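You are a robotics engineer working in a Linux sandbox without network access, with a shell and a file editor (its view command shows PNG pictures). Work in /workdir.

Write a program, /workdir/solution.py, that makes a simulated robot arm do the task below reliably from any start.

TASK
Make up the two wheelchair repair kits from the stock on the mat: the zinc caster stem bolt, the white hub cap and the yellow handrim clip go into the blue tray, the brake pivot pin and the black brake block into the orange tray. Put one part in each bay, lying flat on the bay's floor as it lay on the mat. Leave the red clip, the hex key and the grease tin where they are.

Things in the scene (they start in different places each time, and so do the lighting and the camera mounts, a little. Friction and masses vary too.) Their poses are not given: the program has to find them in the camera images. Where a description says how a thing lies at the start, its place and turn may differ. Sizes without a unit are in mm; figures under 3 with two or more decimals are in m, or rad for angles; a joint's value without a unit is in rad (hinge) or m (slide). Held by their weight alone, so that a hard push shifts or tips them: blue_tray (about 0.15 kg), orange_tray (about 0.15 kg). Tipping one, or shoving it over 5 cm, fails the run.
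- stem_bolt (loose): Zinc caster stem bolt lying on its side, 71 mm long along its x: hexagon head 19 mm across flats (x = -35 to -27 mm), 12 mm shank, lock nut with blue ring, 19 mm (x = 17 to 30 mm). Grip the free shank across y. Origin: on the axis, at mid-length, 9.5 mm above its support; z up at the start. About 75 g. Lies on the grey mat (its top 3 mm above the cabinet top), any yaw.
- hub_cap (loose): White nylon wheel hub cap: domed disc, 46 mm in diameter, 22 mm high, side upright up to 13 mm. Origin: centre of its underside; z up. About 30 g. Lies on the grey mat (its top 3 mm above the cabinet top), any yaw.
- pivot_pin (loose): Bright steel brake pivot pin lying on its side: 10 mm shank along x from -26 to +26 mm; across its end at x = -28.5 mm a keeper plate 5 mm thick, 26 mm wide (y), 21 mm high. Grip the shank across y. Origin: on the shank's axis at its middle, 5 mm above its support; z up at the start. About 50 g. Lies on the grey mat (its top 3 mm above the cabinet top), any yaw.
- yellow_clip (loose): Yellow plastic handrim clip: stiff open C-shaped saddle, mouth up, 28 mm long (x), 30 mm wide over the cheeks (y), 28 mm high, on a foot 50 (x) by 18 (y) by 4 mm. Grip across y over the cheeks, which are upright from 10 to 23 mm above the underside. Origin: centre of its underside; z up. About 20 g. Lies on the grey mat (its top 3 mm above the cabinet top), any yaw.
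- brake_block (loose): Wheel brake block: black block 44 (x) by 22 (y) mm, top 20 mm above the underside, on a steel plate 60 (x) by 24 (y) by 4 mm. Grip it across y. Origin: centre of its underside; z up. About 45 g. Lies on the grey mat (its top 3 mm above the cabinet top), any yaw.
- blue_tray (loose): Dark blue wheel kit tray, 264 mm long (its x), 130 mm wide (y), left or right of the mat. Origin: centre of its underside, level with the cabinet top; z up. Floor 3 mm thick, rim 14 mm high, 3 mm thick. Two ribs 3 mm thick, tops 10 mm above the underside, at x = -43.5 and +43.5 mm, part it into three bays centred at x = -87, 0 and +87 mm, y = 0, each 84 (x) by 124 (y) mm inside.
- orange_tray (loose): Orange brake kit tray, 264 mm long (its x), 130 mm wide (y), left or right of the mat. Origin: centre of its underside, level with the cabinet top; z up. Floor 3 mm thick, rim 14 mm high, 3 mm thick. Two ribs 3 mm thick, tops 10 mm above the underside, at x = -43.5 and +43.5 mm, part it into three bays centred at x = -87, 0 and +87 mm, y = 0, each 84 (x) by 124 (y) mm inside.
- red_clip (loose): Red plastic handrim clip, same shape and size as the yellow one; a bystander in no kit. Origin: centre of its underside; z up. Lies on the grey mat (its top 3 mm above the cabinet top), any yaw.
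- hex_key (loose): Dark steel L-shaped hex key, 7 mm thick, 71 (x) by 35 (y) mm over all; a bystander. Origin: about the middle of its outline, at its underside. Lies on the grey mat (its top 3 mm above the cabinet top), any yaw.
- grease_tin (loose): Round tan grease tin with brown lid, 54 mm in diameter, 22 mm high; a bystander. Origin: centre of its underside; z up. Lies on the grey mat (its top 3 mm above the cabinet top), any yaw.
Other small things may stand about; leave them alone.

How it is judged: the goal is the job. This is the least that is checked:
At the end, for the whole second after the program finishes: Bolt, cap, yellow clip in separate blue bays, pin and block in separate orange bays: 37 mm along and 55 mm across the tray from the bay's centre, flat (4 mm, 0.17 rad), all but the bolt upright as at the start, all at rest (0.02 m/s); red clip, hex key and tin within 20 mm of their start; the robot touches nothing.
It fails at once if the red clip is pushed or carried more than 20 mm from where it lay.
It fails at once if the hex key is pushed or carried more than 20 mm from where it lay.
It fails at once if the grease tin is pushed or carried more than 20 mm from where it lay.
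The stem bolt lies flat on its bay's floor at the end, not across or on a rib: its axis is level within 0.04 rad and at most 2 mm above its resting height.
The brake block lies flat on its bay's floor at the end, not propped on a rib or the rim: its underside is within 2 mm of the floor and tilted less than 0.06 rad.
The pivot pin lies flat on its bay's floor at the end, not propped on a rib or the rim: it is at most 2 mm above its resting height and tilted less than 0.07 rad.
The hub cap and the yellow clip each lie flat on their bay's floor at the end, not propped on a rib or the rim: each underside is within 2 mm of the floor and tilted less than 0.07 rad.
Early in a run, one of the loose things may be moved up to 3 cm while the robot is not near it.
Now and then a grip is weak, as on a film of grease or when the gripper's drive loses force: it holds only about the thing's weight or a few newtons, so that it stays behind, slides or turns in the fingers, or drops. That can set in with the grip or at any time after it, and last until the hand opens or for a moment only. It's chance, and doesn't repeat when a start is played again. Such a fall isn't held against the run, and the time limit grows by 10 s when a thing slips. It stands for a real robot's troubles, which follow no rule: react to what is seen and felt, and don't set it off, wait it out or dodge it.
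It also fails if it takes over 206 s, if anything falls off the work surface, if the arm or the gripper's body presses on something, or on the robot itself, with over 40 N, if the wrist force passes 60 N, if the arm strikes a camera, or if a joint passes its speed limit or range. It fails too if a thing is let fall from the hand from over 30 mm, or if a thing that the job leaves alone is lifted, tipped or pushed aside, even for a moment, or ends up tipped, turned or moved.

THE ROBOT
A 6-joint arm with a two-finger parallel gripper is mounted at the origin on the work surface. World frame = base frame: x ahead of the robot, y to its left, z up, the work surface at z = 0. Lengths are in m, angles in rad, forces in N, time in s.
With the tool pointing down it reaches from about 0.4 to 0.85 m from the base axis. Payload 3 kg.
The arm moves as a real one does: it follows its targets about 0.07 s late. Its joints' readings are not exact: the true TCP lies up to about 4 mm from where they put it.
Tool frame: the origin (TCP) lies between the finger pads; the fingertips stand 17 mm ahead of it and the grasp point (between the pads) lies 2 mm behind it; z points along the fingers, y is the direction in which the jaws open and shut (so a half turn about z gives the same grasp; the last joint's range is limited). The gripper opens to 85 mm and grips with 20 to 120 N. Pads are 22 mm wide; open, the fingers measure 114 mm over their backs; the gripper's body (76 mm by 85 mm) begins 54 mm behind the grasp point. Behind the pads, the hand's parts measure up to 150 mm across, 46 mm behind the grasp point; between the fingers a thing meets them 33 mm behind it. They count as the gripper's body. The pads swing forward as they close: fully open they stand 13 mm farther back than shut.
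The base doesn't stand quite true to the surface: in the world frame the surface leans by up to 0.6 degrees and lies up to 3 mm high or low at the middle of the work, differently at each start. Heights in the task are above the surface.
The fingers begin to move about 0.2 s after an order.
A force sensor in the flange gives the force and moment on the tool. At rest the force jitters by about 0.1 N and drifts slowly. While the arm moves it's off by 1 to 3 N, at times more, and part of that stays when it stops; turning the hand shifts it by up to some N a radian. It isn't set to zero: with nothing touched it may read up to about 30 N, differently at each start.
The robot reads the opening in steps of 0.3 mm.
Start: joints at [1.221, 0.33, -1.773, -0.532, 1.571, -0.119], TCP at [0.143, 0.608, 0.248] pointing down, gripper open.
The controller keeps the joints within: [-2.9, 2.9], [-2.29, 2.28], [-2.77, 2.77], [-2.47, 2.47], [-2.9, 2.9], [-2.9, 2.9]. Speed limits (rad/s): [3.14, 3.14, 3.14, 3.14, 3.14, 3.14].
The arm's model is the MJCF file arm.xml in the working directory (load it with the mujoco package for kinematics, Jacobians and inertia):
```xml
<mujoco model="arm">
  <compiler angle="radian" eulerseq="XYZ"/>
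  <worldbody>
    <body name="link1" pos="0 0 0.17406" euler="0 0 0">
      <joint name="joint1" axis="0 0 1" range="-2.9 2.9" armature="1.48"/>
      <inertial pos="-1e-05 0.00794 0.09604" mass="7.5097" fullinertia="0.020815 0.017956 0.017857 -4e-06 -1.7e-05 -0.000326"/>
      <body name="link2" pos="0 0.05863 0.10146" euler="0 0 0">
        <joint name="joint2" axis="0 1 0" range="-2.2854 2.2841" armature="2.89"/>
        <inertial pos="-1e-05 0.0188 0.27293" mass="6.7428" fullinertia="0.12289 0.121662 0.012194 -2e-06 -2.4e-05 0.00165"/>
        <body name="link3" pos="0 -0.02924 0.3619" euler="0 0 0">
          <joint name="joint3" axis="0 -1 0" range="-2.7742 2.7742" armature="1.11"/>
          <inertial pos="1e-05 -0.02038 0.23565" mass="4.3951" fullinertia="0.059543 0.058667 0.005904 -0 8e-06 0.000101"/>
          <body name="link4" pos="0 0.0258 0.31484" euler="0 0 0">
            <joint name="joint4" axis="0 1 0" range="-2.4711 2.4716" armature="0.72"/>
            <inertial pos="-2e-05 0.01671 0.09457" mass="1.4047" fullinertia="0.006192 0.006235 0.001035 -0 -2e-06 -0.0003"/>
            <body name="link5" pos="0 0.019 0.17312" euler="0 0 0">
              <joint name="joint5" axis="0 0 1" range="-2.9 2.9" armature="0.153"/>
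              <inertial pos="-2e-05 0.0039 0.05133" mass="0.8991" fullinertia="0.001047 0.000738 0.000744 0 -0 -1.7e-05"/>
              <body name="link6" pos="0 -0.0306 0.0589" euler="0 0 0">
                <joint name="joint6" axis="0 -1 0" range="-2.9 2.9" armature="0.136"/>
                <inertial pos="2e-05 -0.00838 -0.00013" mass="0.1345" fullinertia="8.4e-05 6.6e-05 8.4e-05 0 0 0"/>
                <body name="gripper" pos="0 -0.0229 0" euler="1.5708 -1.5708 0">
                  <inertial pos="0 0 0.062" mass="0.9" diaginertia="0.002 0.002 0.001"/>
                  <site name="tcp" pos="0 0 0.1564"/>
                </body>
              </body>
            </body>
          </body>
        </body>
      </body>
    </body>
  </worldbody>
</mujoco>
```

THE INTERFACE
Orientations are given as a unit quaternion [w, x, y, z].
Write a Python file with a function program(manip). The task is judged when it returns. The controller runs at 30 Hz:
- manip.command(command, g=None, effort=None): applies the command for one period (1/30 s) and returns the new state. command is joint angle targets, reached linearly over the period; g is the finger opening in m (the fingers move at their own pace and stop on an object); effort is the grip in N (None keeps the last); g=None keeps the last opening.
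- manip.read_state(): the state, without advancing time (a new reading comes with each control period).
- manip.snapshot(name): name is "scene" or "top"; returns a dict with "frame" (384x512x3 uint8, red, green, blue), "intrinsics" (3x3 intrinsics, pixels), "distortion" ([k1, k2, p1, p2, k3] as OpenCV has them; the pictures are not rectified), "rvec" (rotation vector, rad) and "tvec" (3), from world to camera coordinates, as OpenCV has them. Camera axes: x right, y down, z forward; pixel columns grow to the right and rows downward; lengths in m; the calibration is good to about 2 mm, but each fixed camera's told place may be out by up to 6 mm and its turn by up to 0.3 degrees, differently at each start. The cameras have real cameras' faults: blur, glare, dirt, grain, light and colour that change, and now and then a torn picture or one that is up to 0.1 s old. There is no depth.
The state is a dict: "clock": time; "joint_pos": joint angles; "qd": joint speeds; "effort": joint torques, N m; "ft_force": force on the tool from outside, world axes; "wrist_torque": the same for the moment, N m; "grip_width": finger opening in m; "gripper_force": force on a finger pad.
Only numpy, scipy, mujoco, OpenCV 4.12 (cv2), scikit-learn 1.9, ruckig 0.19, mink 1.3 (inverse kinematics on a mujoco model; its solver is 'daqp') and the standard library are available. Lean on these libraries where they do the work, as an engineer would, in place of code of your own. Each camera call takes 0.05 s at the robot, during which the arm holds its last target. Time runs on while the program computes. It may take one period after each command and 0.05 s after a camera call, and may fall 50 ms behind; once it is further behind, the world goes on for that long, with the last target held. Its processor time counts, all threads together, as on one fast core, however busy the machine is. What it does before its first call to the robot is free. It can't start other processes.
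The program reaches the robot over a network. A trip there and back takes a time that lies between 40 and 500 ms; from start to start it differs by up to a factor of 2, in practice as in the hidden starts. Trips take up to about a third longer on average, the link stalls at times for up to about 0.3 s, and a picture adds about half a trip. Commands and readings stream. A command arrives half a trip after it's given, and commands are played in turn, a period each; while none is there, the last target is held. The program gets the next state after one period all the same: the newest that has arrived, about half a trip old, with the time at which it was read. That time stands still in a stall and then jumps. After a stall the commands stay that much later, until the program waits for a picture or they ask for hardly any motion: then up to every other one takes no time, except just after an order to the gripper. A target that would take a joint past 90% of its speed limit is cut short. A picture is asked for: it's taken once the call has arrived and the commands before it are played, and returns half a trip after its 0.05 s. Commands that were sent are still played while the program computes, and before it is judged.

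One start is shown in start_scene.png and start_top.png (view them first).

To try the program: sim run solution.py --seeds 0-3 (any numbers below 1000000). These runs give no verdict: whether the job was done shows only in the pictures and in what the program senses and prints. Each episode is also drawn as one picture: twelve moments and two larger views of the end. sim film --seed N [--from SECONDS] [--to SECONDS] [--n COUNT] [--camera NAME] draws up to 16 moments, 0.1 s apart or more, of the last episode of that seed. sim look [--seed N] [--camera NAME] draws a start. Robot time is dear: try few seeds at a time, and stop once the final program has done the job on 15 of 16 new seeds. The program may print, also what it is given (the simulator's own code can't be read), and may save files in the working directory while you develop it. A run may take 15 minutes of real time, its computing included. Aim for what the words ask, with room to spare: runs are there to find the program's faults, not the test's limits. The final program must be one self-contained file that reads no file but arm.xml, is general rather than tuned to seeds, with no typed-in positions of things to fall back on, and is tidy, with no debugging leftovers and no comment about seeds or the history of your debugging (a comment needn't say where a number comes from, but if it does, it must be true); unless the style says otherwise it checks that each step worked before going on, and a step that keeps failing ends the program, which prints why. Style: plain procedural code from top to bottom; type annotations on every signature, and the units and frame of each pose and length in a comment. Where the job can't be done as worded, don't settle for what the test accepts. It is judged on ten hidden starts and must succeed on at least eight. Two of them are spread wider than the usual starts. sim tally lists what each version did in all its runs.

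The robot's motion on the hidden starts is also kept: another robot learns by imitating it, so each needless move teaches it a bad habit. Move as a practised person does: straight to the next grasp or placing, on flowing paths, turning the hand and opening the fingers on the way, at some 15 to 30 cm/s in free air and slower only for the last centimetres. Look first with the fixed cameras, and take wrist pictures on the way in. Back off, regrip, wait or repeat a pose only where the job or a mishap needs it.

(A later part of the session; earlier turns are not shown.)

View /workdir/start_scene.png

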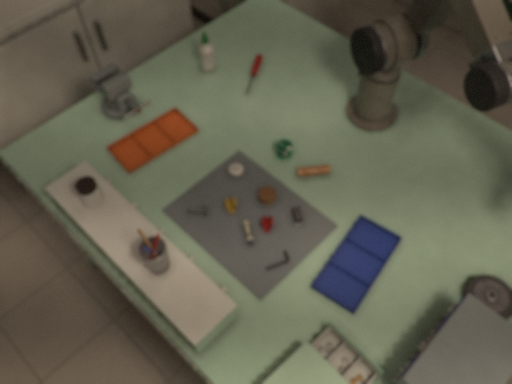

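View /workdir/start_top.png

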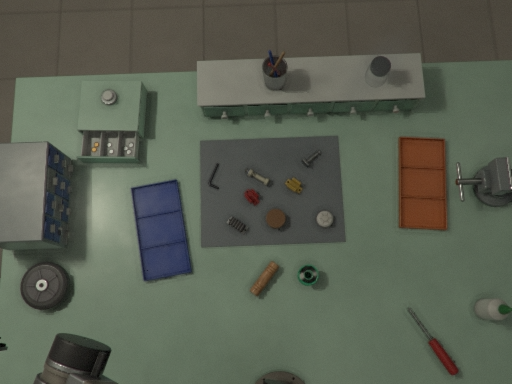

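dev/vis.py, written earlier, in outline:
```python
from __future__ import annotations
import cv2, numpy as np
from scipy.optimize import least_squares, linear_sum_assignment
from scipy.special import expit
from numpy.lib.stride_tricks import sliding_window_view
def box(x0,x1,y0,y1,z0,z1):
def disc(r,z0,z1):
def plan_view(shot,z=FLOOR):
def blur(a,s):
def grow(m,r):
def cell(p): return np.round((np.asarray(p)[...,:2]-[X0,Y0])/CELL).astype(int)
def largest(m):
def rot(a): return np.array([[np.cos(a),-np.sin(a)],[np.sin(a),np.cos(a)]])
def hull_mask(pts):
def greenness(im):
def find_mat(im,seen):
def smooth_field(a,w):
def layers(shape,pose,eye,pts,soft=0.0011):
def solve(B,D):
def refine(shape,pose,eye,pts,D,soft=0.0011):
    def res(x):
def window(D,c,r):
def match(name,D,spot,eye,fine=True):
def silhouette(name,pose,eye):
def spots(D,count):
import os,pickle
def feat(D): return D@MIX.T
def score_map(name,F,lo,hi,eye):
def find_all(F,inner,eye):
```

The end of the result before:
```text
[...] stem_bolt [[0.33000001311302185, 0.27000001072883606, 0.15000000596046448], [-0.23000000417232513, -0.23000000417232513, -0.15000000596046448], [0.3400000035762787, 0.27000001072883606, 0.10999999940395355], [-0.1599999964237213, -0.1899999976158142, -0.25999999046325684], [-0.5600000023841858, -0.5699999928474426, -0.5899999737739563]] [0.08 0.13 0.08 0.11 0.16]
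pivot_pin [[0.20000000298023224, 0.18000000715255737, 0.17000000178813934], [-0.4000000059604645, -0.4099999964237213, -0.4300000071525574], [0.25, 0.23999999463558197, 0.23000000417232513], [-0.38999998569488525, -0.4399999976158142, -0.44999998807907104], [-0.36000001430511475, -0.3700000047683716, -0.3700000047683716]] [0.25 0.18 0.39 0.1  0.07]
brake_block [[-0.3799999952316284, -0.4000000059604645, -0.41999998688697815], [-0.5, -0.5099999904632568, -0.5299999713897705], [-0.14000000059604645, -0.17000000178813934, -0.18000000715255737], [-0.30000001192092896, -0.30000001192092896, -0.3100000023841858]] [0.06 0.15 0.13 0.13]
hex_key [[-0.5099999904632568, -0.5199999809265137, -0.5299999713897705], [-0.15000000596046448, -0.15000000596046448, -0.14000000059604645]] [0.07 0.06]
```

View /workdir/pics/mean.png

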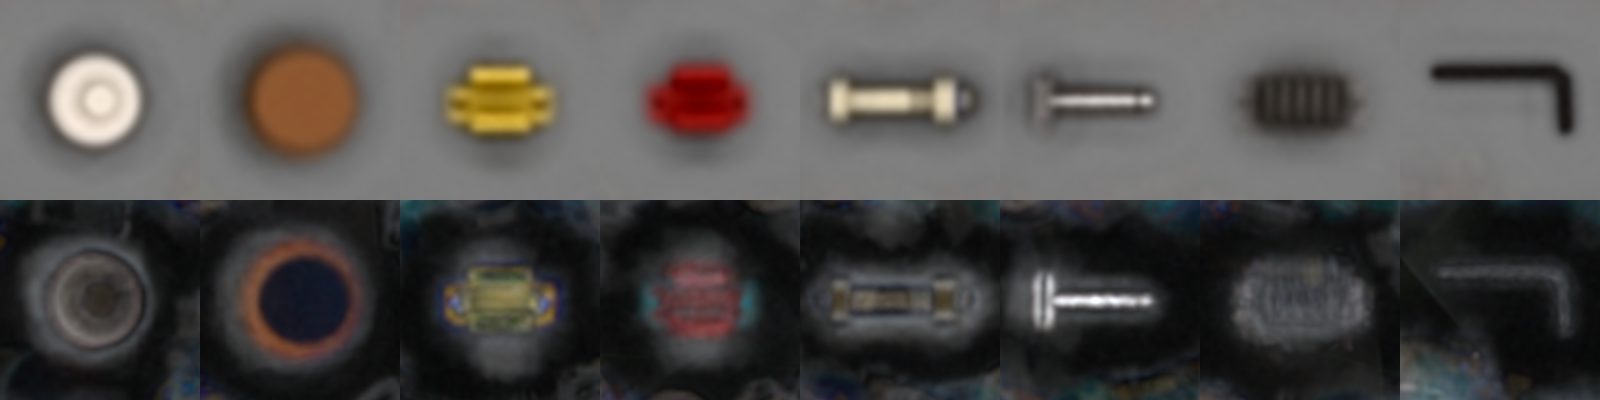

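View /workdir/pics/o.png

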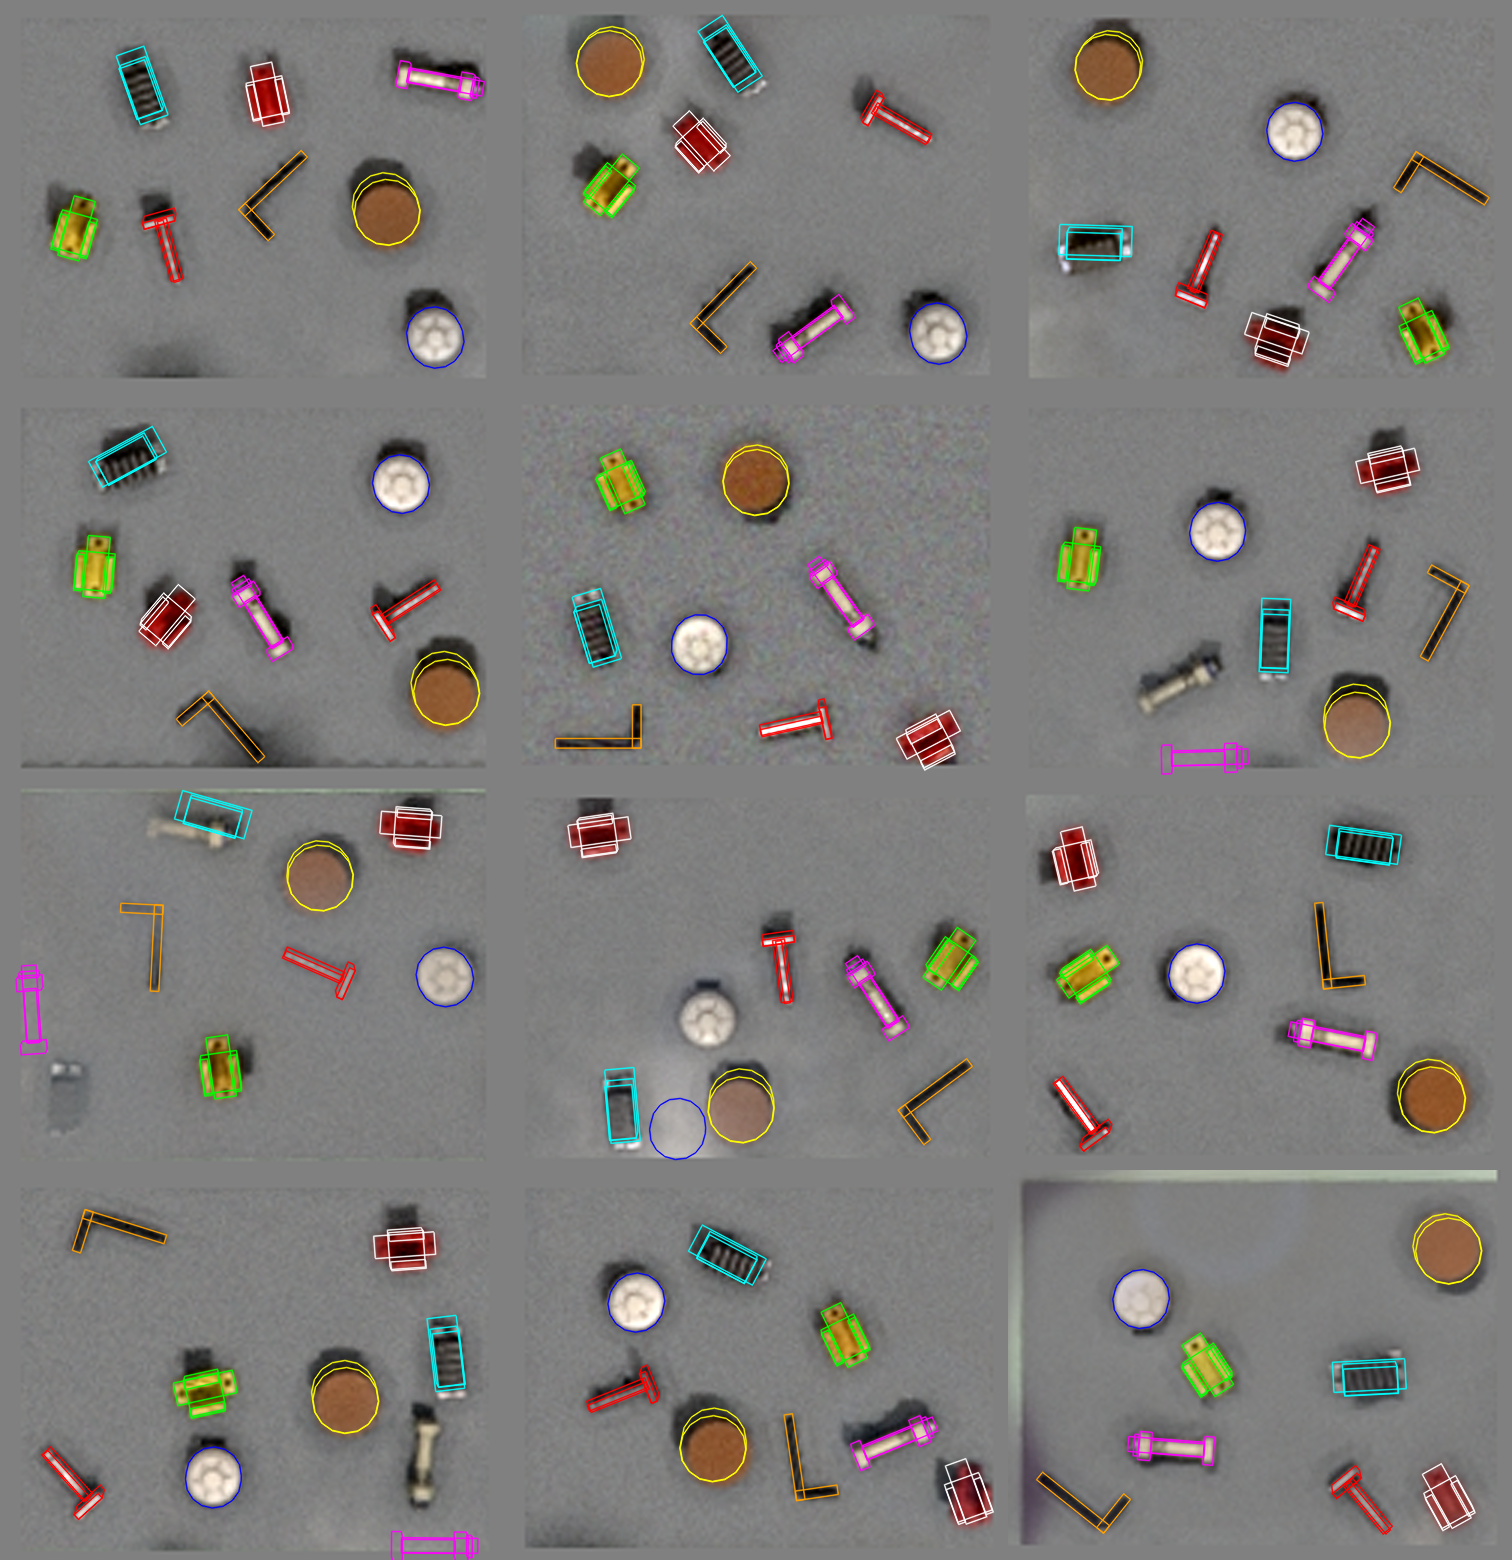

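```bash
cd /workdir; ls looks | wc -l; python dev/mkset.py >/dev/null; cat >> dev/vis.py <<'E'

# ---- second version
HP=float(os.environ.get('HP',0.005)); HK=float(os.environ.get('HK',0.9))
def g(v): return (v,v,v)
def clip(hi,lo,foot): return [(hi,[box(-14,14,-15,-9,22,28),box(-14,14,9,15,22,28)]),(lo,[box(-14,14,-15,15,10,23)]),(foot,[box(-25,25,-9,9,0,4)])]
LOOK={
 'hub_cap':[((.48,.42,.34),[disc(23,4,14)])],
 'grease_tin':[((.03,-.23,-.41),[disc(27,22,22)]),((-.2,-.27,-.35),[disc(27,0,22)])],
 'yellow_clip':clip((.4,.24,-.3),(.17,0,-.55),(.26,.1,-.35)),'red_clip':clip((.1,-.5,-.5),(-.1,-.65,-.65),(0,-.5,-.5)),
 'stem_bolt':[((.35,.28,.15),[box(-35,-27,-9,9,12,17),box(17,25,-9,9,12,17),box(-27,5,-4.5,4.5,12,13)]),((.1,.05,-.05),[box(5,17,-4,4,12,13),box(30,34,-3,3,12,13)]),
    ((-.35,-.35,-.35),[box(-35,-27,-11,11,3,10),box(17,30,-11,11,3,10),box(-27,36,-6,6,5,10)])],
 'pivot_pin':[(g(.15),[box(-31,-26,-13,13,20,21)]),(g(.25),[box(-26,26,-2.5,2.5,9,9)]),(g(-.4),[box(-31,-26,-13,13,0,21),box(-26,26,-5,5,5,5)])],
 'brake_block':[(g(-.15),[box(x-1.2,x+1.2,-11,11,20,20) for x in(-13.2,-4.4,4.4,13.2)]),(g(-.5),[box(-22,22,-11,11,20,20)]),(g(-.5),[box(-22,22,-11,11,4,20)]),(g(-.05),[box(-30,30,-12,12,2,4)])],
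 'hex_key':[(g(-.5),[box(-35.5,35.5,-17.5,-10.5,2,5),box(28.5,35.5,-17.5,17.5,2,5)])],
}
SHAPES={n:[s for c,s in LOOK[n]] for n in LOOK}
COL={n:[c for c,s in LOOK[n]]+[g(-.3 if n!='hex_key' else -.15)] for n in LOOK}
RAD=20; N=2*RAD+1
SQ=np.stack(np.meshgrid(*[np.arange(-RAD,RAD+1)]*2,indexing='ij'),-1).reshape(-1,2)*CELL
def hp(a): return a-HK*blur(a,HP)
def feat(D): return hp(D@MIX.T)
def render(name,pose,centre,eye):
    B=layers(SHAPES[name],pose,eye,centre+SQ,0.0011).T.reshape(N,N,-1)
    return hp(B),np.minimum(2.5*blur(B[...,:-1].sum(2),0.003),1)
def score_map(name,F,lo,hi,eye):
    W=cv2.copyMakeBorder(F,RAD,RAD,RAD,RAD,cv2.BORDER_CONSTANT)[lo[0]:hi[0]+2*RAD,lo[1]:hi[1]+2*RAD]
    E=(W**2).sum(2); centre=GRID[(lo[0]+hi[0])//2,(lo[1]+hi[1])//2].astype(float); maps=[]
    for a in np.radians(10)*np.arange(max(TURNS[name],1)):
        B,w=render(name,np.r_[centre,a],centre,eye)
        T=B@(np.array(COL[name],np.float32)@MIX.T)
        c=cv2.matchTemplate(W,T*w[...,None],cv2.TM_CCORR); e=cv2.matchTemplate(E,w,cv2.TM_CCORR)
        tt=(T**2*w[...,None]).sum()
        maps.append(c/np.sqrt(tt*(e+0.03*tt)))
    maps=np.array(maps); return maps.max(0),np.radians(10)*maps.argmax(0)
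def fine(name,pose,F,eye):
    c=cell(pose); centre=GRID[c[0],c[1]].astype(float); W=window(F,c,RAD)
    w=np.sqrt(render(name,pose,centre,eye)[1])[...,None]; d=(W*w).reshape(-1,3); scale=np.array([0.001,0.001,0.03])
    def res(x):
        B=(render(name,pose+x*scale,centre,eye)[0]*w).reshape(N*N,-1).T
        return (d-B.T@solve(B,d)).ravel()
    x=np.zeros(3)
    for it in range(6):
        r=res(x); J=np.array([(res(x+0.2*e)-r)/0.2 for e in np.eye(3)])
        A=J@J.T; step=np.clip(-np.linalg.solve(A+1e-3*np.trace(A)*np.eye(3)+1e-12*np.eye(3),J@r),-2,2); x+=step
        if abs(step).max()<0.1: break
    return pose+x*scale,1-(r@r)/(d**2).sum()
E
cat > dev/t3.py <<'E'
import sys,pickle,time; sys.path.insert(0,'dev')
from vis import *
np.set_printoptions(precision=2,suppress=True,linewidth=200)
L=pickle.load(open('data/looks.pkl','rb'))
R={};S=[]
for s in L:
    if 'top' not in L[s]: continue
    im,seen,eye=plan_view(L[s]['top']); mat=find_mat(im,seen); inner=grow(mat,-0.005)
    bg=np.exp(smooth_field(np.log(im),inner)); D=((im/bg-1)*inner[...,None]).astype(np.float32); F=feat(D)
    f=find_all(F,inner,eye); R[s]=(D,eye,f,inner)
    for n in f: f[n]['coarse']=f[n]['pose']; f[n]['pose'],f[n]['r2']=fine(n,f[n]['pose'],F,eye)
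    a=np.array([[f[n][k] for n in SHAPES] for k in('score','second','r2')]); S.append(a)
    if (a[0]-a[1]).min()<0.15: print(s,*a)
S=np.array(S); print(HP,HK,list(SHAPES)); print('med',*np.median(S,0)); print('min',S[:,0].min(0),'max2',S[:,1].max(0),'minr2',S[:,2].min(0))
pickle.dump(R,open(f'data/R_{HP}.pkl','wb'))
E
export OMP_NUM_THREADS=1; for h in 0.003 0.005 0.008; do HP=$h python dev/t3.py > data/o_$h.txt & done; wait; cat data/o_*.txt
```

```text
180
3 [0.65 0.82 0.66 0.75 0.71 0.77 0.53 0.76] [0.23 0.21 0.19 0.19 0.33 0.33 0.39 0.48] [0.47 0.77 0.57 0.66 0.61 0.8  0.39 0.7 ]
5 [0.75 0.81 0.67 0.78 0.7  0.67 0.46 0.84] [0.2  0.21 0.18 0.19 0.35 0.38 0.35 0.51] [0.57 0.69 0.6  0.69 0.69 0.63 0.35 0.79]
8 [0.68 0.78 0.6  0.79 0.75 0.68 0.49 0.82] [0.21 0.19 0.18 0.21 0.35 0.34 0.37 0.51] [0.53 0.66 0.59 0.68 0.67 0.79 0.39 0.8 ]
11 [0.78 0.82 0.67 0.75 0.69 0.78 0.44 0.89] [0.48 0.2  0.16 0.29 0.33 0.48 0.43 0.62] [0.73 0.79 0.58 0.7  0.7  0.54 0.46 0.85]
14 [0.57 0.79 0.63 0.77 0.68 0.71 0.45 0.83] [0.25 0.19 0.17 0.19 0.34 0.34 0.34 0.49] [0.46 0.69 0.61 0.65 0.61 0.84 0.31 0.75]
15 [0.64 0.74 0.64 0.74 0.69 0.73 0.46 0.66] [0.2  0.17 0.17 0.17 0.32 0.34 0.35 0.49] [0.56 0.69 0.52 0.63 0.61 0.86 0.24 0.61]
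16 [0.7  0.75 0.65 0.77 0.64 0.74 0.46 0.63] [0.19 0.19 0.14 0.19 0.31 0.31 0.35 0.47] [0.56 0.61 0.56 0.63 0.63 0.8  0.32 0.48]
18 [0.77 0.85 0.61 0.79 0.7  0.67 0.46 0.87] [0.23 0.21 0.15 0.22 0.31 0.39 0.39 0.52] [0.71 0.77 0.48 0.66 0.61 0.85 0.33 0.83]
20 [0.74 0.8  0.64 0.77 0.75 0.65 0.49 0.58] [0.21 0.2  0.16 0.22 0.32 0.32 0.32 0.46] [0.66 0.67 0.61 0.68 0.67 0.82 0.33 0.43]
23 [0.66 0.79 0.62 0.72 0.67 0.73 0.48 0.82] [0.25 0.19 0.13 0.18 0.34 0.41 0.35 0.52] [0.57 0.75 0.48 0.62 0.62 0.75 0.36 0.75]
24 [0.64 0.79 0.64 0.73 0.66 0.72 0.47 0.82] [0.21 0.21 0.14 0.17 0.32 0.32 0.35 0.5 ] [0.52 0.63 0.58 0.63 0.66 0.84 0.4  0.8 ]
25 [0.65 0.75 0.6  0.69 0.72 0.63 0.44 0.74] [0.19 0.17 0.18 0.16 0.37 0.31 0.35 0.5 ] [0.51 0.69 0.58 0.64 0.68 0.79 0.27 0.75]
26 [0.75 0.83 0.7  0.79 0.76 0.64 0.48 0.83] [0.23 0.2  0.14 0.19 0.35 0.33 0.34 0.5 ] [0.62 0.73 0.6  0.71 0.72 0.81 0.31 0.76]
27 [0.67 0.79 0.68 0.74 0.71 0.68 0.47 0.73] [0.24 0.23 0.14 0.23 0.3  0.41 0.42 0.56] [0.59 0.71 0.55 0.62 0.61 0.75 0.34 0.61]
28 [0.65 0.77 0.57 0.69 0.69 0.7  0.43 0.79] [0.24 0.19 0.16 0.17 0.31 0.36 0.35 0.58] [0.52 0.63 0.56 0.6  0.59 0.77 0.26 0.75]
30 [0.69 0.77 0.66 0.76 0.67 0.62 0.5  0.8 ] [0.21 0.2  0.18 0.17 0.34 0.33 0.36 0.5 ] [0.6  0.63 0.5  0.61 0.61 0.81 0.33 0.8 ]
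31 [0.69 0.78 0.69 0.68 0.63 0.67 0.47 0.75] [0.19 0.2  0.18 0.21 0.37 0.33 0.37 0.48] [0.52 0.68 0.58 0.5  0.63 0.78 0.29 0.63]
33 [0.78 0.81 0.66 0.75 0.72 0.75 0.51 0.82] [0.19 0.19 0.18 0.17 0.36 0.34 0.37 0.49] [0.65 0.76 0.51 0.66 0.59 0.7  0.4  0.76]
35 [0.76 0.83 0.71 0.67 0.72 0.6  0.54 0.79] [0.21 0.2  0.18 0.2  0.33 0.36 0.39 0.47] [0.64 0.76 0.59 0.59 0.69 0.71 0.4  0.71]
37 [0.7  0.81 0.61 0.78 0.71 0.67 0.53 0.71] [0.19 0.25 0.19 0.18 0.32 0.3  0.41 0.47] [0.53 0.68 0.52 0.67 0.68 0.76 0.48 0.56]
38 [0.62 0.82 0.64 0.68 0.66 0.73 0.47 0.72] [0.2  0.19 0.17 0.18 0.34 0.35 0.37 0.45] [0.45 0.7  0.6  0.56 0.66 0.85 0.37 0.6 ]
39 [0.68 0.73 0.64 0.74 0.67 0.65 0.35 0.55] [0.18 0.18 0.13 0.15 0.29 0.29 0.28 0.43] [0.51 0.63 0.51 0.63 0.52 0.77 0.41 0.42]
40 [0.73 0.83 0.64 0.76 0.72 0.65 0.5  0.77] [0.2  0.19 0.19 0.17 0.35 0.36 0.35 0.48] [0.59 0.73 0.56 0.64 0.67 0.75 0.42 0.73]
41 [0.52 0.58 0.62 0.66 0.71 0.69 0.38 0.79] [0.46 0.13 0.13 0.14 0.29 0.4  0.33 0.52] [0.34 0.61 0.53 0.6  0.6  0.82 0.16 0.79]
42 [0.64 0.76 0.64 0.74 0.72 0.75 0.56 0.71] [0.26 0.2  0.18 0.22 0.3  0.35 0.37 0.59] [0.58 0.72 0.6  0.67 0.67 0.82 0.35 0.63]
43 [0.75 0.81 0.66 0.77 0.67 0.56 0.51 0.77] [0.22 0.19 0.18 0.17 0.32 0.35 0.39 0.52] [0.7  0.72 0.56 0.68 0.72 0.64 0.37 0.81]
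44 [0.73 0.79 0.68 0.72 0.69 0.66 0.45 0.69] [0.24 0.2  0.18 0.17 0.35 0.37 0.33 0.46] [0.55 0.68 0.55 0.62 0.65 0.75 0.31 0.52]
45 [0.74 0.81 0.58 0.73 0.76 0.74 0.49 0.76] [0.24 0.19 0.19 0.21 0.33 0.39 0.38 0.52] [0.64 0.7  0.5  0.59 0.73 0.71 0.33 0.82]
47 [0.67 0.81 0.65 0.71 0.63 0.8  0.48 0.74] [0.19 0.21 0.15 0.18 0.33 0.35 0.36 0.56] [0.57 0.69 0.53 0.65 0.55 0.8  0.32 0.6 ]
48 [0.69 0.81 0.6  0.72 0.69 0.68 0.52 0.75] [0.19 0.21 0.15 0.19 0.3  0.34 0.37 0.48] [0.58 0.68 0.6  0.67 0.66 0.77 0.34 0.63]
49 [0.65 0.81 0.67 0.76 0.7  0.55 0.51 0.78] [0.26 0.22 0.14 0.22 0.35 0.35 0.36 0.48] [0.5  0.72 0.54 0.63 0.61 0.59 0.31 0.69]
50 [0.72 0.77 0.61 0.76 0.76 0.83 0.4  0.84] [0.27 0.19 0.15 0.19 0.33 0.35 0.34 0.53] [0.59 0.66 0.59 0.64 0.75 0.76 0.24 0.78]
52 [0.68 0.73 0.66 0.75 0.69 0.78 0.49 0.83] [0.21 0.22 0.14 0.18 0.31 0.34 0.36 0.51] [0.62 0.55 0.57 0.68 0.63 0.81 0.34 0.77]
53 [0.71 0.79 0.65 0.76 0.8  0.66 0.43 0.82] [0.23 0.19 0.17 0.19 0.35 0.35 0.35 0.51] [0.58 0.77 0.54 0.67 0.73 0.77 0.28 0.79]
54 [0.77 0.84 0.66 0.74 0.71 0.7  0.48 0.83] [0.24 0.25 0.18 0.2  0.32 0.39 0.34 0.52] [0.6  0.78 0.55 0.64 0.64 0.83 0.3  0.76]
56 [0.81 0.84 0.64 0.8  0.76 0.72 0.52 0.76] [0.24 0.2  0.17 0.21 0.32 0.37 0.37 0.48] [0.69 0.77 0.53 0.68 0.74 0.75 0.43 0.77]
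57 [0.72 0.8  0.6  0.78 0.79 0.84 0.44 0.85] [0.21 0.2  0.18 0.21 0.32 0.32 0.39 0.53] [0.57 0.68 0.54 0.67 0.72 0.8  0.28 0.78]
59 [0.68 0.8  0.66 0.67 0.67 0.69 0.45 0.78] [0.22 0.22 0.14 0.21 0.29 0.36 0.39 0.55] [0.57 0.72 0.53 0.57 0.57 0.52 0.35 0.67]
61 [0.61 0.78 0.66 0.7  0.64 0.7  0.43 0.8 ] [0.26 0.18 0.14 0.17 0.32 0.39 0.33 0.5 ] [0.47 0.74 0.6  0.66 0.52 0.76 0.37 0.72]
62 [0.74 0.81 0.69 0.71 0.67 0.75 0.45 0.82] [0.21 0.22 0.18 0.2  0.32 0.4  0.38 0.51] [0.65 0.69 0.52 0.59 0.54 0.79 0.32 0.78]
63 [0.66 0.77 0.66 0.7  0.72 0.64 0.48 0.75] [0.23 0.2  0.16 0.22 0.3  0.36 0.38 0.48] [0.59 0.73 0.52 0.59 0.61 0.67 0.29 0.7 ]
64 [0.78 0.86 0.64 0.75 0.77 0.74 0.46 0.72] [0.19 0.21 0.16 0.22 0.35 0.34 0.36 0.47] [0.65 0.79 0.58 0.68 0.69 0.79 0.39 0.61]
65 [0.68 0.68 0.57 0.67 0.62 0.58 0.45 0.8 ] [0.17 0.15 0.15 0.16 0.31 0.34 0.34 0.46] [0.58 0.49 0.49 0.53 0.57 0.71 0.33 0.7 ]
66 [0.72 0.83 0.69 0.74 0.7  0.67 0.52 0.65] [0.25 0.21 0.19 0.19 0.31 0.36 0.39 0.48] [0.66 0.76 0.59 0.68 0.65 0.77 0.33 0.56]
67 [0.77 0.77 0.7  0.75 0.69 0.63 0.46 0.6 ] [0.21 0.18 0.19 0.17 0.31 0.54 0.38 0.46] [0.68 0.7  0.58 0.65 0.65 0.76 0.27 0.4 ]
68 [0.72 0.73 0.63 0.71 0.71 0.61 0.45 0.8 ] [0.2  0.19 0.19 0.17 0.32 0.36 0.38 0.5 ] [0.67 0.6  0.55 0.63 0.63 0.71 0.21 0.8 ]
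70 [0.62 0.76 0.68 0.78 0.74 0.69 0.46 0.72] [0.24 0.19 0.18 0.17 0.36 0.32 0.36 0.51] [0.44 0.66 0.6  0.67 0.67 0.74 0.31 0.64]
71 [0.75 0.8  0.66 0.74 0.69 0.72 0.52 0.8 ] [0.2  0.18 0.15 0.19 0.34 0.32 0.38 0.49] [0.69 0.69 0.59 0.59 0.68 0.76 0.38 0.75]
72 [0.66 0.79 0.59 0.72 0.66 0.78 0.5  0.78] [0.17 0.19 0.17 0.17 0.31 0.31 0.36 0.49] [0.49 0.7  0.61 0.64 0.62 0.8  0.37 0.72]
73 [0.67 0.78 0.62 0.78 0.66 0.71 0.52 0.53] [0.18 0.18 0.16 0.2  0.35 0.36 0.31 0.46] [0.49 0.7  0.47 0.65 0.54 0.79 0.33 0.3 ]
74 [0.68 0.77 0.69 0.74 0.71 0.85 0.41 0.74] [0.19 0.18 0.15 0.18 0.28 0.36 0.35 0.45] [0.52 0.64 0.56 0.67 0.63 0.82 0.34 0.57]
75 [0.67 0.77 0.65 0.7  0.67 0.72 0.42 0.78] [0.24 0.19 0.17 0.18 0.37 0.4  0.33 0.52] [0.51 0.73 0.52 0.63 0.55 0.82 0.28 0.72]
77 [0.72 0.82 0.71 0.79 0.7  0.81 0.47 0.76] [0.22 0.21 0.15 0.19 0.33 0.37 0.36 0.48] [0.61 0.72 0.56 0.65 0.7  0.77 0.41 0.77]
78 [0.75 0.82 0.69 0.77 0.68 0.7  0.48 0.78] [0.21 0.22 0.15 0.18 0.31 0.32 0.33 0.51] [0.63 0.71 0.57 0.67 0.68 0.82 0.35 0.66]
82 [0.63 0.82 0.63 0.71 0.74 0.75 0.47 0.85] [0.24 0.2  0.15 0.17 0.42 0.35 0.33 0.51] [0.56 0.72 0.57 0.57 0.58 0.82 0.33 0.77]
84 [0.6  0.8  0.68 0.78 0.7  0.78 0.4  0.59] [0.2  0.18 0.18 0.18 0.35 0.35 0.35 0.48] [0.5  0.65 0.55 0.64 0.63 0.81 0.29 0.42]
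85 [0.64 0.81 0.6  0.76 0.75 0.73 0.47 0.69] [0.25 0.2  0.15 0.17 0.31 0.42 0.36 0.46] [0.49 0.73 0.55 0.63 0.65 0.75 0.4  0.5 ]
87 [0.72 0.68 0.59 0.77 0.71 0.84 0.42 0.76] [0.19 0.16 0.14 0.18 0.29 0.32 0.33 0.47] [0.52 0.49 0.56 0.62 0.66 0.82 0.23 0.66]
88 [0.31 0.19 0.24 0.3  0.28 0.51 0.26 0.43] [0.26 0.14 0.14 0.25 0.28 0.4  0.22 0.33] [0.13 0.04 0.1  0.14 0.28 0.25 0.14 0.27]
0.003 0.9 ['hub_cap', 'grease_tin', 'yellow_clip', 'red_clip', 'stem_bolt', 'pivot_pin', 'brake_block', 'hex_key']
med [0.69 0.8  0.65 0.74 0.7  0.7  0.49 0.76] [0.21 0.19 0.16 0.19 0.32 0.35 0.35 0.49] [0.58 0.7  0.55 0.64 0.65 0.77 0.35 0.72]
min [0.31 0.19 0.24 0.3  0.28 0.51 0.26 0.43] max2 [0.48 0.25 0.2  0.29 0.42 0.54 0.43 0.62] minr2 [0.13 0.04 0.1  0.14 0.28 0.25 0.14 0.27]
0 [0.76 0.83 0.65 0.67 0.81 0.78 0.5  0.79] [0.28 0.14 0.2  0.15 0.36 0.36 0.39 0.52] [0.76 0.73 0.59 0.66 0.81 0.84 0.38 0.87]
2 [0.73 0.77 0.7  0.74 0.78 0.63 0.51 0.78] [0.23 0.16 0.17 0.16 0.33 0.4  0.4  0.48] [0.71 0.65 0.56 0.63 0.74 0.82 0.47 0.82]
4 [0.73 0.83 0.73 0.79 0.81 0.58 0.53 0.85] [0.26 0.18 0.16 0.17 0.37 0.45 0.38 0.55] [0.68 0.76 0.37 0.72 0.73 0.78 0.44 0.8 ]
5 [0.8  0.81 0.71 0.8  0.77 0.66 0.47 0.87] [0.25 0.17 0.18 0.17 0.37 0.41 0.37 0.52] [0.66 0.7  0.66 0.75 0.78 0.63 0.32 0.86]
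7 [0.59 0.79 0.71 0.79 0.74 0.67 0.54 0.8 ] [0.25 0.17 0.15 0.16 0.34 0.38 0.43 0.59] [0.42 0.77 0.58 0.71 0.69 0.86 0.43 0.74]
8 [0.73 0.78 0.66 0.81 0.81 0.7  0.5  0.86] [0.27 0.15 0.2  0.17 0.41 0.39 0.42 0.53] [0.65 0.67 0.69 0.72 0.77 0.83 0.3  0.86]
9 [0.77 0.77 0.68 0.72 0.73 0.84 0.49 0.73] [0.23 0.15 0.18 0.15 0.36 0.39 0.37 0.49] [0.68 0.64 0.52 0.72 0.72 0.82 0.33 0.6 ]
11 [0.81 0.81 0.71 0.77 0.76 0.78 0.5  0.91] [0.47 0.18 0.18 0.27 0.38 0.47 0.46 0.62] [0.8  0.79 0.62 0.77 0.78 0.55 0.47 0.9 ]
12 [0.73 0.81 0.7  0.81 0.76 0.75 0.53 0.81] [0.25 0.14 0.19 0.13 0.35 0.37 0.38 0.53] [0.61 0.68 0.63 0.75 0.74 0.84 0.42 0.82]
14 [0.64 0.8  0.67 0.79 0.77 0.73 0.42 0.88] [0.26 0.15 0.18 0.15 0.35 0.4  0.35 0.5 ] [0.56 0.72 0.68 0.71 0.73 0.87 0.42 0.85]
15 [0.69 0.75 0.68 0.77 0.75 0.74 0.49 0.74] [0.26 0.14 0.19 0.14 0.34 0.33 0.35 0.52] [0.66 0.73 0.6  0.69 0.71 0.9  0.48 0.74]
16 [0.75 0.75 0.69 0.78 0.72 0.75 0.48 0.71] [0.24 0.15 0.15 0.15 0.35 0.35 0.36 0.48] [0.66 0.65 0.59 0.67 0.73 0.84 0.33 0.61]
18 [0.82 0.84 0.67 0.82 0.77 0.68 0.41 0.9 ] [0.27 0.19 0.15 0.17 0.34 0.4  0.4  0.54] [0.78 0.77 0.54 0.72 0.71 0.85 0.29 0.88]
19 [0.77 0.81 0.71 0.77 0.8  0.72 0.52 0.76] [0.27 0.15 0.18 0.15 0.39 0.4  0.42 0.51] [0.67 0.77 0.65 0.69 0.78 0.84 0.36 0.68]
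24 [0.69 0.8  0.69 0.74 0.74 0.72 0.48 0.86] [0.26 0.15 0.14 0.13 0.35 0.32 0.37 0.51] [0.62 0.65 0.65 0.69 0.76 0.86 0.38 0.87]
25 [0.72 0.77 0.65 0.71 0.79 0.66 0.47 0.79] [0.27 0.13 0.19 0.15 0.38 0.34 0.36 0.51] [0.6  0.73 0.66 0.71 0.78 0.41 0.37 0.83]
26 [0.79 0.83 0.74 0.81 0.81 0.68 0.48 0.88] [0.28 0.16 0.16 0.15 0.35 0.36 0.38 0.52] [0.71 0.75 0.64 0.75 0.81 0.85 0.44 0.84]
27 [0.71 0.8  0.73 0.75 0.77 0.7  0.49 0.79] [0.25 0.22 0.15 0.2  0.34 0.4  0.45 0.6 ] [0.68 0.75 0.6  0.65 0.7  0.76 0.39 0.72]
28 [0.73 0.78 0.62 0.71 0.78 0.73 0.44 0.85] [0.32 0.15 0.17 0.14 0.34 0.38 0.35 0.62] [0.62 0.65 0.65 0.68 0.69 0.79 0.33 0.85]
29 [0.77 0.78 0.59 0.8  0.76 0.71 0.51 0.86] [0.26 0.15 0.16 0.14 0.35 0.38 0.36 0.51] [0.76 0.73 0.55 0.72 0.7  0.89 0.41 0.78]
30 [0.76 0.78 0.71 0.79 0.74 0.65 0.48 0.84] [0.25 0.16 0.18 0.14 0.36 0.34 0.35 0.6 ] [0.7  0.64 0.56 0.68 0.73 0.83 0.44 0.87]
31 [0.75 0.78 0.73 0.71 0.7  0.69 0.47 0.82] [0.24 0.16 0.2  0.18 0.39 0.34 0.39 0.49] [0.64 0.69 0.63 0.58 0.73 0.84 0.41 0.73]
33 [0.82 0.81 0.7  0.77 0.8  0.75 0.53 0.87] [0.25 0.15 0.19 0.14 0.42 0.39 0.39 0.53] [0.73 0.78 0.57 0.72 0.71 0.69 0.48 0.85]
35 [0.8  0.83 0.76 0.68 0.8  0.6  0.54 0.84] [0.26 0.16 0.19 0.16 0.36 0.39 0.4  0.51] [0.73 0.78 0.64 0.64 0.78 0.69 0.41 0.8 ]
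37 [0.74 0.81 0.66 0.8  0.77 0.69 0.52 0.76] [0.23 0.22 0.18 0.15 0.36 0.34 0.45 0.47] [0.62 0.69 0.59 0.72 0.78 0.77 0.52 0.68]
38 [0.68 0.83 0.69 0.7  0.73 0.73 0.46 0.79] [0.25 0.14 0.18 0.15 0.35 0.34 0.37 0.48] [0.53 0.71 0.67 0.62 0.75 0.87 0.37 0.72]
39 [0.74 0.74 0.68 0.75 0.74 0.68 0.4  0.66] [0.22 0.13 0.13 0.14 0.34 0.29 0.31 0.45] [0.63 0.68 0.56 0.69 0.62 0.81 0.47 0.6 ]
40 [0.78 0.82 0.68 0.77 0.79 0.64 0.5  0.83] [0.26 0.14 0.2  0.14 0.36 0.36 0.38 0.51] [0.69 0.74 0.62 0.69 0.77 0.77 0.48 0.82]
41 [0.58 0.62 0.67 0.68 0.78 0.7  0.41 0.83] [0.44 0.14 0.14 0.13 0.33 0.36 0.39 0.54] [0.47 0.67 0.58 0.7  0.71 0.86 0.23 0.87]
43 [0.81 0.81 0.71 0.8  0.75 0.59 0.47 0.82] [0.27 0.16 0.19 0.16 0.34 0.35 0.39 0.52] [0.78 0.73 0.63 0.72 0.81 0.65 0.33 0.87]
44 [0.77 0.8  0.72 0.75 0.76 0.69 0.41 0.78] [0.28 0.15 0.17 0.15 0.41 0.41 0.34 0.48] [0.64 0.7  0.6  0.68 0.75 0.78 0.23 0.65]
45 [0.8  0.82 0.63 0.74 0.82 0.75 0.47 0.8 ] [0.24 0.17 0.19 0.16 0.35 0.43 0.4  0.54] [0.73 0.73 0.55 0.63 0.82 0.74 0.31 0.87]
46 [0.76 0.8  0.72 0.79 0.78 0.77 0.47 0.82] [0.25 0.14 0.15 0.17 0.37 0.4  0.32 0.53] [0.69 0.71 0.6  0.69 0.76 0.73 0.35 0.78]
47 [0.7  0.83 0.69 0.74 0.72 0.83 0.49 0.8 ] [0.27 0.16 0.14 0.15 0.35 0.36 0.4  0.57] [0.67 0.73 0.57 0.72 0.68 0.82 0.47 0.71]
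49 [0.71 0.81 0.7  0.77 0.75 0.58 0.49 0.83] [0.31 0.17 0.13 0.18 0.37 0.36 0.36 0.5 ] [0.59 0.75 0.59 0.68 0.7  0.58 0.36 0.78]
50 [0.76 0.78 0.66 0.78 0.81 0.83 0.45 0.87] [0.33 0.18 0.16 0.14 0.35 0.37 0.35 0.53] [0.68 0.66 0.65 0.68 0.83 0.77 0.4  0.85]
52 [0.73 0.76 0.7  0.76 0.77 0.79 0.5  0.86] [0.24 0.16 0.16 0.16 0.34 0.38 0.41 0.53] [0.71 0.6  0.62 0.73 0.75 0.83 0.42 0.83]
53 [0.75 0.78 0.69 0.78 0.85 0.67 0.45 0.86] [0.29 0.15 0.14 0.15 0.36 0.38 0.38 0.52] [0.68 0.78 0.59 0.74 0.81 0.77 0.3  0.86]
54 [0.81 0.85 0.71 0.76 0.78 0.72 0.49 0.86] [0.28 0.19 0.17 0.15 0.33 0.38 0.37 0.54] [0.69 0.81 0.61 0.7  0.75 0.86 0.57 0.83]
55 [0.8  0.82 0.68 0.73 0.76 0.75 0.54 0.82] [0.29 0.16 0.15 0.19 0.37 0.38 0.41 0.52] [0.7  0.76 0.58 0.71 0.8  0.76 0.4  0.86]
56 [0.84 0.84 0.68 0.82 0.82 0.74 0.49 0.8 ] [0.29 0.16 0.17 0.17 0.34 0.38 0.38 0.51] [0.77 0.79 0.57 0.73 0.82 0.78 0.54 0.84]
57 [0.76 0.81 0.66 0.8  0.84 0.85 0.44 0.89] [0.26 0.17 0.18 0.22 0.34 0.35 0.42 0.54] [0.66 0.71 0.61 0.72 0.81 0.83 0.37 0.85]
58 [0.78 0.87 0.73 0.75 0.74 0.73 0.55 0.76] [0.26 0.16 0.16 0.15 0.36 0.39 0.42 0.48] [0.72 0.81 0.59 0.71 0.8  0.84 0.44 0.73]
59 [0.71 0.81 0.7  0.68 0.75 0.72 0.45 0.85] [0.29 0.18 0.16 0.15 0.35 0.37 0.41 0.59] [0.66 0.76 0.6  0.6  0.67 0.72 0.39 0.78]
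60 [0.73 0.76 0.72 0.76 0.78 0.63 0.46 0.81] [0.24 0.13 0.15 0.14 0.33 0.35 0.33 0.51] [0.69 0.63 0.62 0.68 0.75 0.82 0.41 0.83]
61 [0.68 0.79 0.72 0.71 0.71 0.71 0.45 0.86] [0.28 0.15 0.17 0.14 0.35 0.41 0.34 0.52] [0.57 0.78 0.7  0.73 0.64 0.77 0.39 0.83]
62 [0.8  0.83 0.72 0.74 0.75 0.72 0.47 0.85] [0.26 0.16 0.2  0.16 0.37 0.41 0.42 0.52] [0.75 0.73 0.58 0.65 0.66 0.82 0.34 0.84]
63 [0.73 0.76 0.71 0.71 0.78 0.64 0.5  0.8 ] [0.29 0.18 0.18 0.16 0.32 0.4  0.37 0.51] [0.68 0.76 0.58 0.66 0.7  0.68 0.31 0.82]
64 [0.82 0.87 0.69 0.77 0.83 0.75 0.47 0.8 ] [0.24 0.16 0.17 0.18 0.37 0.35 0.38 0.48] [0.73 0.83 0.65 0.74 0.8  0.82 0.46 0.72]
65 [0.75 0.71 0.62 0.7  0.7  0.6  0.43 0.84] [0.22 0.14 0.17 0.17 0.32 0.32 0.36 0.49] [0.68 0.54 0.58 0.6  0.67 0.74 0.3  0.79]
66 [0.77 0.84 0.74 0.75 0.77 0.65 0.45 0.73] [0.27 0.16 0.19 0.15 0.35 0.38 0.42 0.49] [0.74 0.8  0.65 0.73 0.75 0.78 0.26 0.69]
67 [0.81 0.78 0.75 0.77 0.76 0.66 0.44 0.71] [0.26 0.15 0.19 0.13 0.33 0.55 0.43 0.48] [0.76 0.73 0.64 0.71 0.76 0.8  0.37 0.54]
68 [0.78 0.75 0.67 0.73 0.78 0.64 0.46 0.84] [0.25 0.16 0.19 0.16 0.35 0.41 0.43 0.5 ] [0.75 0.65 0.61 0.69 0.73 0.73 0.48 0.87]
69 [0.69 0.72 0.64 0.69 0.77 0.8  0.49 0.73] [0.25 0.16 0.18 0.17 0.32 0.41 0.38 0.47] [0.6  0.59 0.53 0.54 0.72 0.75 0.3  0.63]
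70 [0.7  0.77 0.71 0.81 0.81 0.68 0.49 0.79] [0.28 0.15 0.19 0.13 0.37 0.31 0.39 0.55] [0.56 0.69 0.64 0.72 0.76 0.76 0.33 0.77]
71 [0.79 0.81 0.71 0.77 0.77 0.72 0.54 0.85] [0.26 0.15 0.16 0.15 0.37 0.34 0.43 0.52] [0.78 0.71 0.64 0.67 0.79 0.8  0.38 0.82]
73 [0.71 0.79 0.65 0.79 0.73 0.73 0.53 0.62] [0.22 0.16 0.17 0.17 0.36 0.38 0.36 0.49] [0.6  0.74 0.5  0.69 0.7  0.8  0.35 0.51]
74 [0.73 0.78 0.73 0.77 0.78 0.87 0.43 0.82] [0.23 0.15 0.16 0.16 0.32 0.36 0.38 0.46] [0.63 0.64 0.64 0.74 0.72 0.85 0.4  0.71]
75 [0.72 0.78 0.69 0.72 0.74 0.74 0.42 0.84] [0.27 0.14 0.19 0.13 0.38 0.42 0.37 0.54] [0.61 0.77 0.58 0.72 0.71 0.84 0.27 0.83]
77 [0.77 0.82 0.75 0.8  0.77 0.81 0.5  0.82] [0.26 0.16 0.16 0.15 0.37 0.41 0.39 0.49] [0.7  0.72 0.61 0.69 0.79 0.78 0.4  0.86]
78 [0.79 0.82 0.72 0.79 0.76 0.72 0.49 0.85] [0.29 0.18 0.16 0.15 0.35 0.38 0.35 0.51] [0.72 0.72 0.61 0.73 0.77 0.86 0.34 0.77]
84 [0.67 0.81 0.72 0.8  0.78 0.79 0.46 0.7 ] [0.26 0.16 0.18 0.15 0.36 0.39 0.39 0.51] [0.62 0.67 0.62 0.68 0.73 0.82 0.5  0.57]
85 [0.69 0.82 0.66 0.78 0.81 0.7  0.5  0.78] [0.29 0.17 0.15 0.14 0.36 0.44 0.42 0.49] [0.6  0.77 0.63 0.68 0.73 0.77 0.49 0.64]
86 [0.8  0.8  0.71 0.68 0.75 0.7  0.49 0.7 ] [0.24 0.16 0.15 0.18 0.35 0.34 0.34 0.5 ] [0.72 0.69 0.61 0.65 0.76 0.72 0.32 0.65]
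87 [0.77 0.69 0.65 0.79 0.78 0.84 0.41 0.82] [0.23 0.13 0.17 0.14 0.34 0.35 0.36 0.5 ] [0.63 0.51 0.65 0.67 0.76 0.86 0.23 0.75]
88 [0.31 0.22 0.28 0.3  0.37 0.52 0.27 0.53] [0.27 0.18 0.16 0.22 0.37 0.48 0.25 0.41] [0.16 0.05 0.14 0.34 0.33 0.25 0.21 0.36]
0.005 0.9 ['hub_cap', 'grease_tin', 'yellow_clip', 'red_clip', 'stem_bolt', 'pivot_pin', 'brake_block', 'hex_key']
med [0.75 0.8  0.69 0.76 0.77 0.72 0.49 0.82] [0.26 0.16 0.17 0.15 0.35 0.38 0.37 0.51] [0.68 0.73 0.61 0.69 0.75 0.79 0.4  0.81]
min [0.31 0.22 0.28 0.3  0.37 0.52 0.27 0.53] max2 [0.47 0.22 0.21 0.27 0.42 0.55 0.46 0.62] minr2 [0.16 0.05 0.14 0.34 0.33 0.25 0.21 0.36]
2 [0.81 0.82 0.77 0.82 0.81 0.61 0.57 0.84] [0.27 0.17 0.14 0.13 0.35 0.44 0.43 0.51] [0.79 0.72 0.66 0.73 0.79 0.83 0.54 0.87]
4 [0.79 0.85 0.79 0.84 0.85 0.55 0.61 0.88] [0.3  0.16 0.17 0.14 0.38 0.45 0.39 0.56] [0.77 0.81 0.67 0.81 0.79 0.78 0.54 0.85]
7 [0.66 0.82 0.76 0.84 0.78 0.67 0.61 0.84] [0.3  0.17 0.14 0.18 0.36 0.38 0.51 0.62] [0.54 0.83 0.66 0.82 0.76 0.84 0.51 0.81]
11 [0.84 0.83 0.78 0.82 0.79 0.77 0.57 0.93] [0.51 0.22 0.16 0.22 0.42 0.45 0.54 0.74] [0.85 0.83 0.72 0.85 0.81 0.53 0.48 0.92]
14 [0.73 0.83 0.73 0.85 0.81 0.73 0.5  0.91] [0.31 0.15 0.17 0.13 0.37 0.44 0.37 0.52] [0.66 0.76 0.77 0.8  0.78 0.88 0.47 0.9 ]
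18 [0.87 0.86 0.76 0.87 0.81 0.68 0.51 0.92] [0.3  0.21 0.16 0.14 0.37 0.41 0.4  0.55] [0.84 0.81 0.65 0.81 0.79 0.81 0.5  0.91]
23 [0.77 0.82 0.75 0.78 0.76 0.71 0.52 0.9 ] [0.3  0.13 0.13 0.15 0.42 0.46 0.38 0.55] [0.76 0.83 0.65 0.76 0.74 0.75 0.4  0.89]
27 [0.79 0.83 0.8  0.8  0.8  0.7  0.57 0.84] [0.28 0.21 0.14 0.22 0.38 0.43 0.53 0.62] [0.76 0.81 0.71 0.73 0.74 0.74 0.47 0.8 ]
35 [0.85 0.86 0.83 0.74 0.83 0.57 0.61 0.89] [0.3  0.17 0.18 0.14 0.38 0.43 0.41 0.55] [0.8  0.82 0.74 0.72 0.84 0.64 0.52 0.87]
37 [0.79 0.85 0.75 0.84 0.8  0.68 0.6  0.8 ] [0.27 0.2  0.17 0.13 0.38 0.37 0.46 0.47] [0.73 0.75 0.71 0.8  0.83 0.76 0.56 0.76]
38 [0.77 0.85 0.75 0.76 0.77 0.71 0.54 0.84] [0.3  0.15 0.17 0.16 0.35 0.34 0.39 0.5 ] [0.63 0.76 0.75 0.7  0.79 0.87 0.44 0.79]
39 [0.8  0.76 0.74 0.81 0.77 0.68 0.43 0.73] [0.26 0.13 0.11 0.13 0.37 0.32 0.35 0.48] [0.74 0.73 0.64 0.76 0.67 0.82 0.48 0.69]
41 [0.66 0.66 0.74 0.75 0.82 0.69 0.49 0.87] [0.49 0.14 0.17 0.15 0.36 0.4  0.39 0.55] [0.55 0.74 0.66 0.79 0.77 0.87 0.37 0.91]
44 [0.82 0.82 0.79 0.8  0.79 0.67 0.51 0.84] [0.33 0.14 0.17 0.13 0.46 0.45 0.37 0.5 ] [0.74 0.75 0.69 0.76 0.81 0.75 0.32 0.74]
45 [0.85 0.86 0.71 0.81 0.84 0.74 0.56 0.84] [0.27 0.15 0.17 0.14 0.35 0.46 0.42 0.56] [0.81 0.81 0.64 0.72 0.87 0.75 0.47 0.91]
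47 [0.76 0.85 0.76 0.79 0.76 0.83 0.54 0.85] [0.34 0.15 0.14 0.17 0.38 0.4  0.41 0.6 ] [0.77 0.79 0.66 0.8  0.75 0.82 0.51 0.8 ]
53 [0.82 0.8  0.77 0.83 0.86 0.65 0.53 0.89] [0.34 0.15 0.11 0.15 0.35 0.39 0.39 0.53] [0.75 0.82 0.68 0.82 0.85 0.76 0.42 0.9 ]
57 [0.81 0.85 0.75 0.85 0.86 0.83 0.52 0.92] [0.29 0.17 0.17 0.13 0.37 0.42 0.45 0.54] [0.74 0.79 0.71 0.78 0.85 0.83 0.38 0.89]
59 [0.77 0.84 0.77 0.73 0.79 0.72 0.55 0.89] [0.35 0.18 0.15 0.15 0.37 0.43 0.47 0.63] [0.76 0.81 0.71 0.66 0.73 0.69 0.5  0.85]
61 [0.76 0.82 0.76 0.76 0.75 0.68 0.49 0.89] [0.3  0.16 0.17 0.14 0.37 0.44 0.37 0.55] [0.68 0.83 0.78 0.81 0.72 0.75 0.43 0.89]
65 [0.82 0.77 0.68 0.77 0.75 0.61 0.51 0.88] [0.28 0.14 0.16 0.17 0.35 0.34 0.38 0.53] [0.77 0.63 0.66 0.69 0.73 0.74 0.34 0.85]
66 [0.82 0.87 0.79 0.81 0.81 0.63 0.55 0.79] [0.29 0.15 0.18 0.13 0.37 0.4  0.44 0.52] [0.81 0.85 0.73 0.81 0.81 0.79 0.51 0.79]
67 [0.86 0.81 0.82 0.83 0.8  0.63 0.56 0.8 ] [0.29 0.15 0.17 0.12 0.36 0.53 0.43 0.5 ] [0.84 0.79 0.74 0.79 0.81 0.8  0.51 0.67]
68 [0.83 0.79 0.73 0.77 0.81 0.62 0.54 0.87] [0.27 0.17 0.16 0.13 0.38 0.46 0.44 0.51] [0.82 0.72 0.67 0.77 0.8  0.73 0.57 0.9 ]
74 [0.8  0.82 0.79 0.82 0.81 0.86 0.44 0.87] [0.26 0.14 0.15 0.16 0.36 0.38 0.4  0.5 ] [0.73 0.71 0.72 0.82 0.78 0.85 0.41 0.8 ]
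75 [0.77 0.8  0.77 0.77 0.79 0.72 0.48 0.87] [0.28 0.14 0.18 0.13 0.4  0.43 0.39 0.59] [0.71 0.82 0.68 0.8  0.77 0.84 0.32 0.88]
84 [0.75 0.84 0.78 0.85 0.81 0.78 0.5  0.79] [0.31 0.16 0.17 0.13 0.4  0.43 0.42 0.52] [0.72 0.71 0.7  0.76 0.79 0.81 0.56 0.7 ]
85 [0.75 0.84 0.72 0.82 0.84 0.66 0.54 0.84] [0.3  0.18 0.14 0.15 0.41 0.46 0.44 0.55] [0.7  0.82 0.71 0.76 0.77 0.75 0.52 0.74]
87 [0.83 0.76 0.71 0.84 0.81 0.8  0.49 0.86] [0.25 0.12 0.18 0.15 0.36 0.37 0.38 0.53] [0.73 0.61 0.74 0.76 0.8  0.86 0.3  0.81]
88 [0.32 0.25 0.33 0.38 0.41 0.53 0.34 0.61] [0.29 0.24 0.19 0.29 0.39 0.51 0.31 0.48] [0.27 0.07 0.21 0.49 0.39 0.52 0.18 0.44]
0.008 0.9 ['hub_cap', 'grease_tin', 'yellow_clip', 'red_clip', 'stem_bolt', 'pivot_pin', 'brake_block', 'hex_key']
med [0.81 0.83 0.76 0.82 0.8  0.71 0.58 0.86] [0.3  0.15 0.17 0.14 0.37 0.4  0.39 0.53] [0.76 0.78 0.7  0.78 0.8  0.79 0.5  0.86]
min [0.32 0.25 0.33 0.38 0.41 0.53 0.34 0.61] max2 [0.51 0.24 0.2  0.29 0.46 0.53 0.54 0.74] minr2 [0.27 0.07 0.21 0.49 0.39 0.36 0.18 0.44]
```

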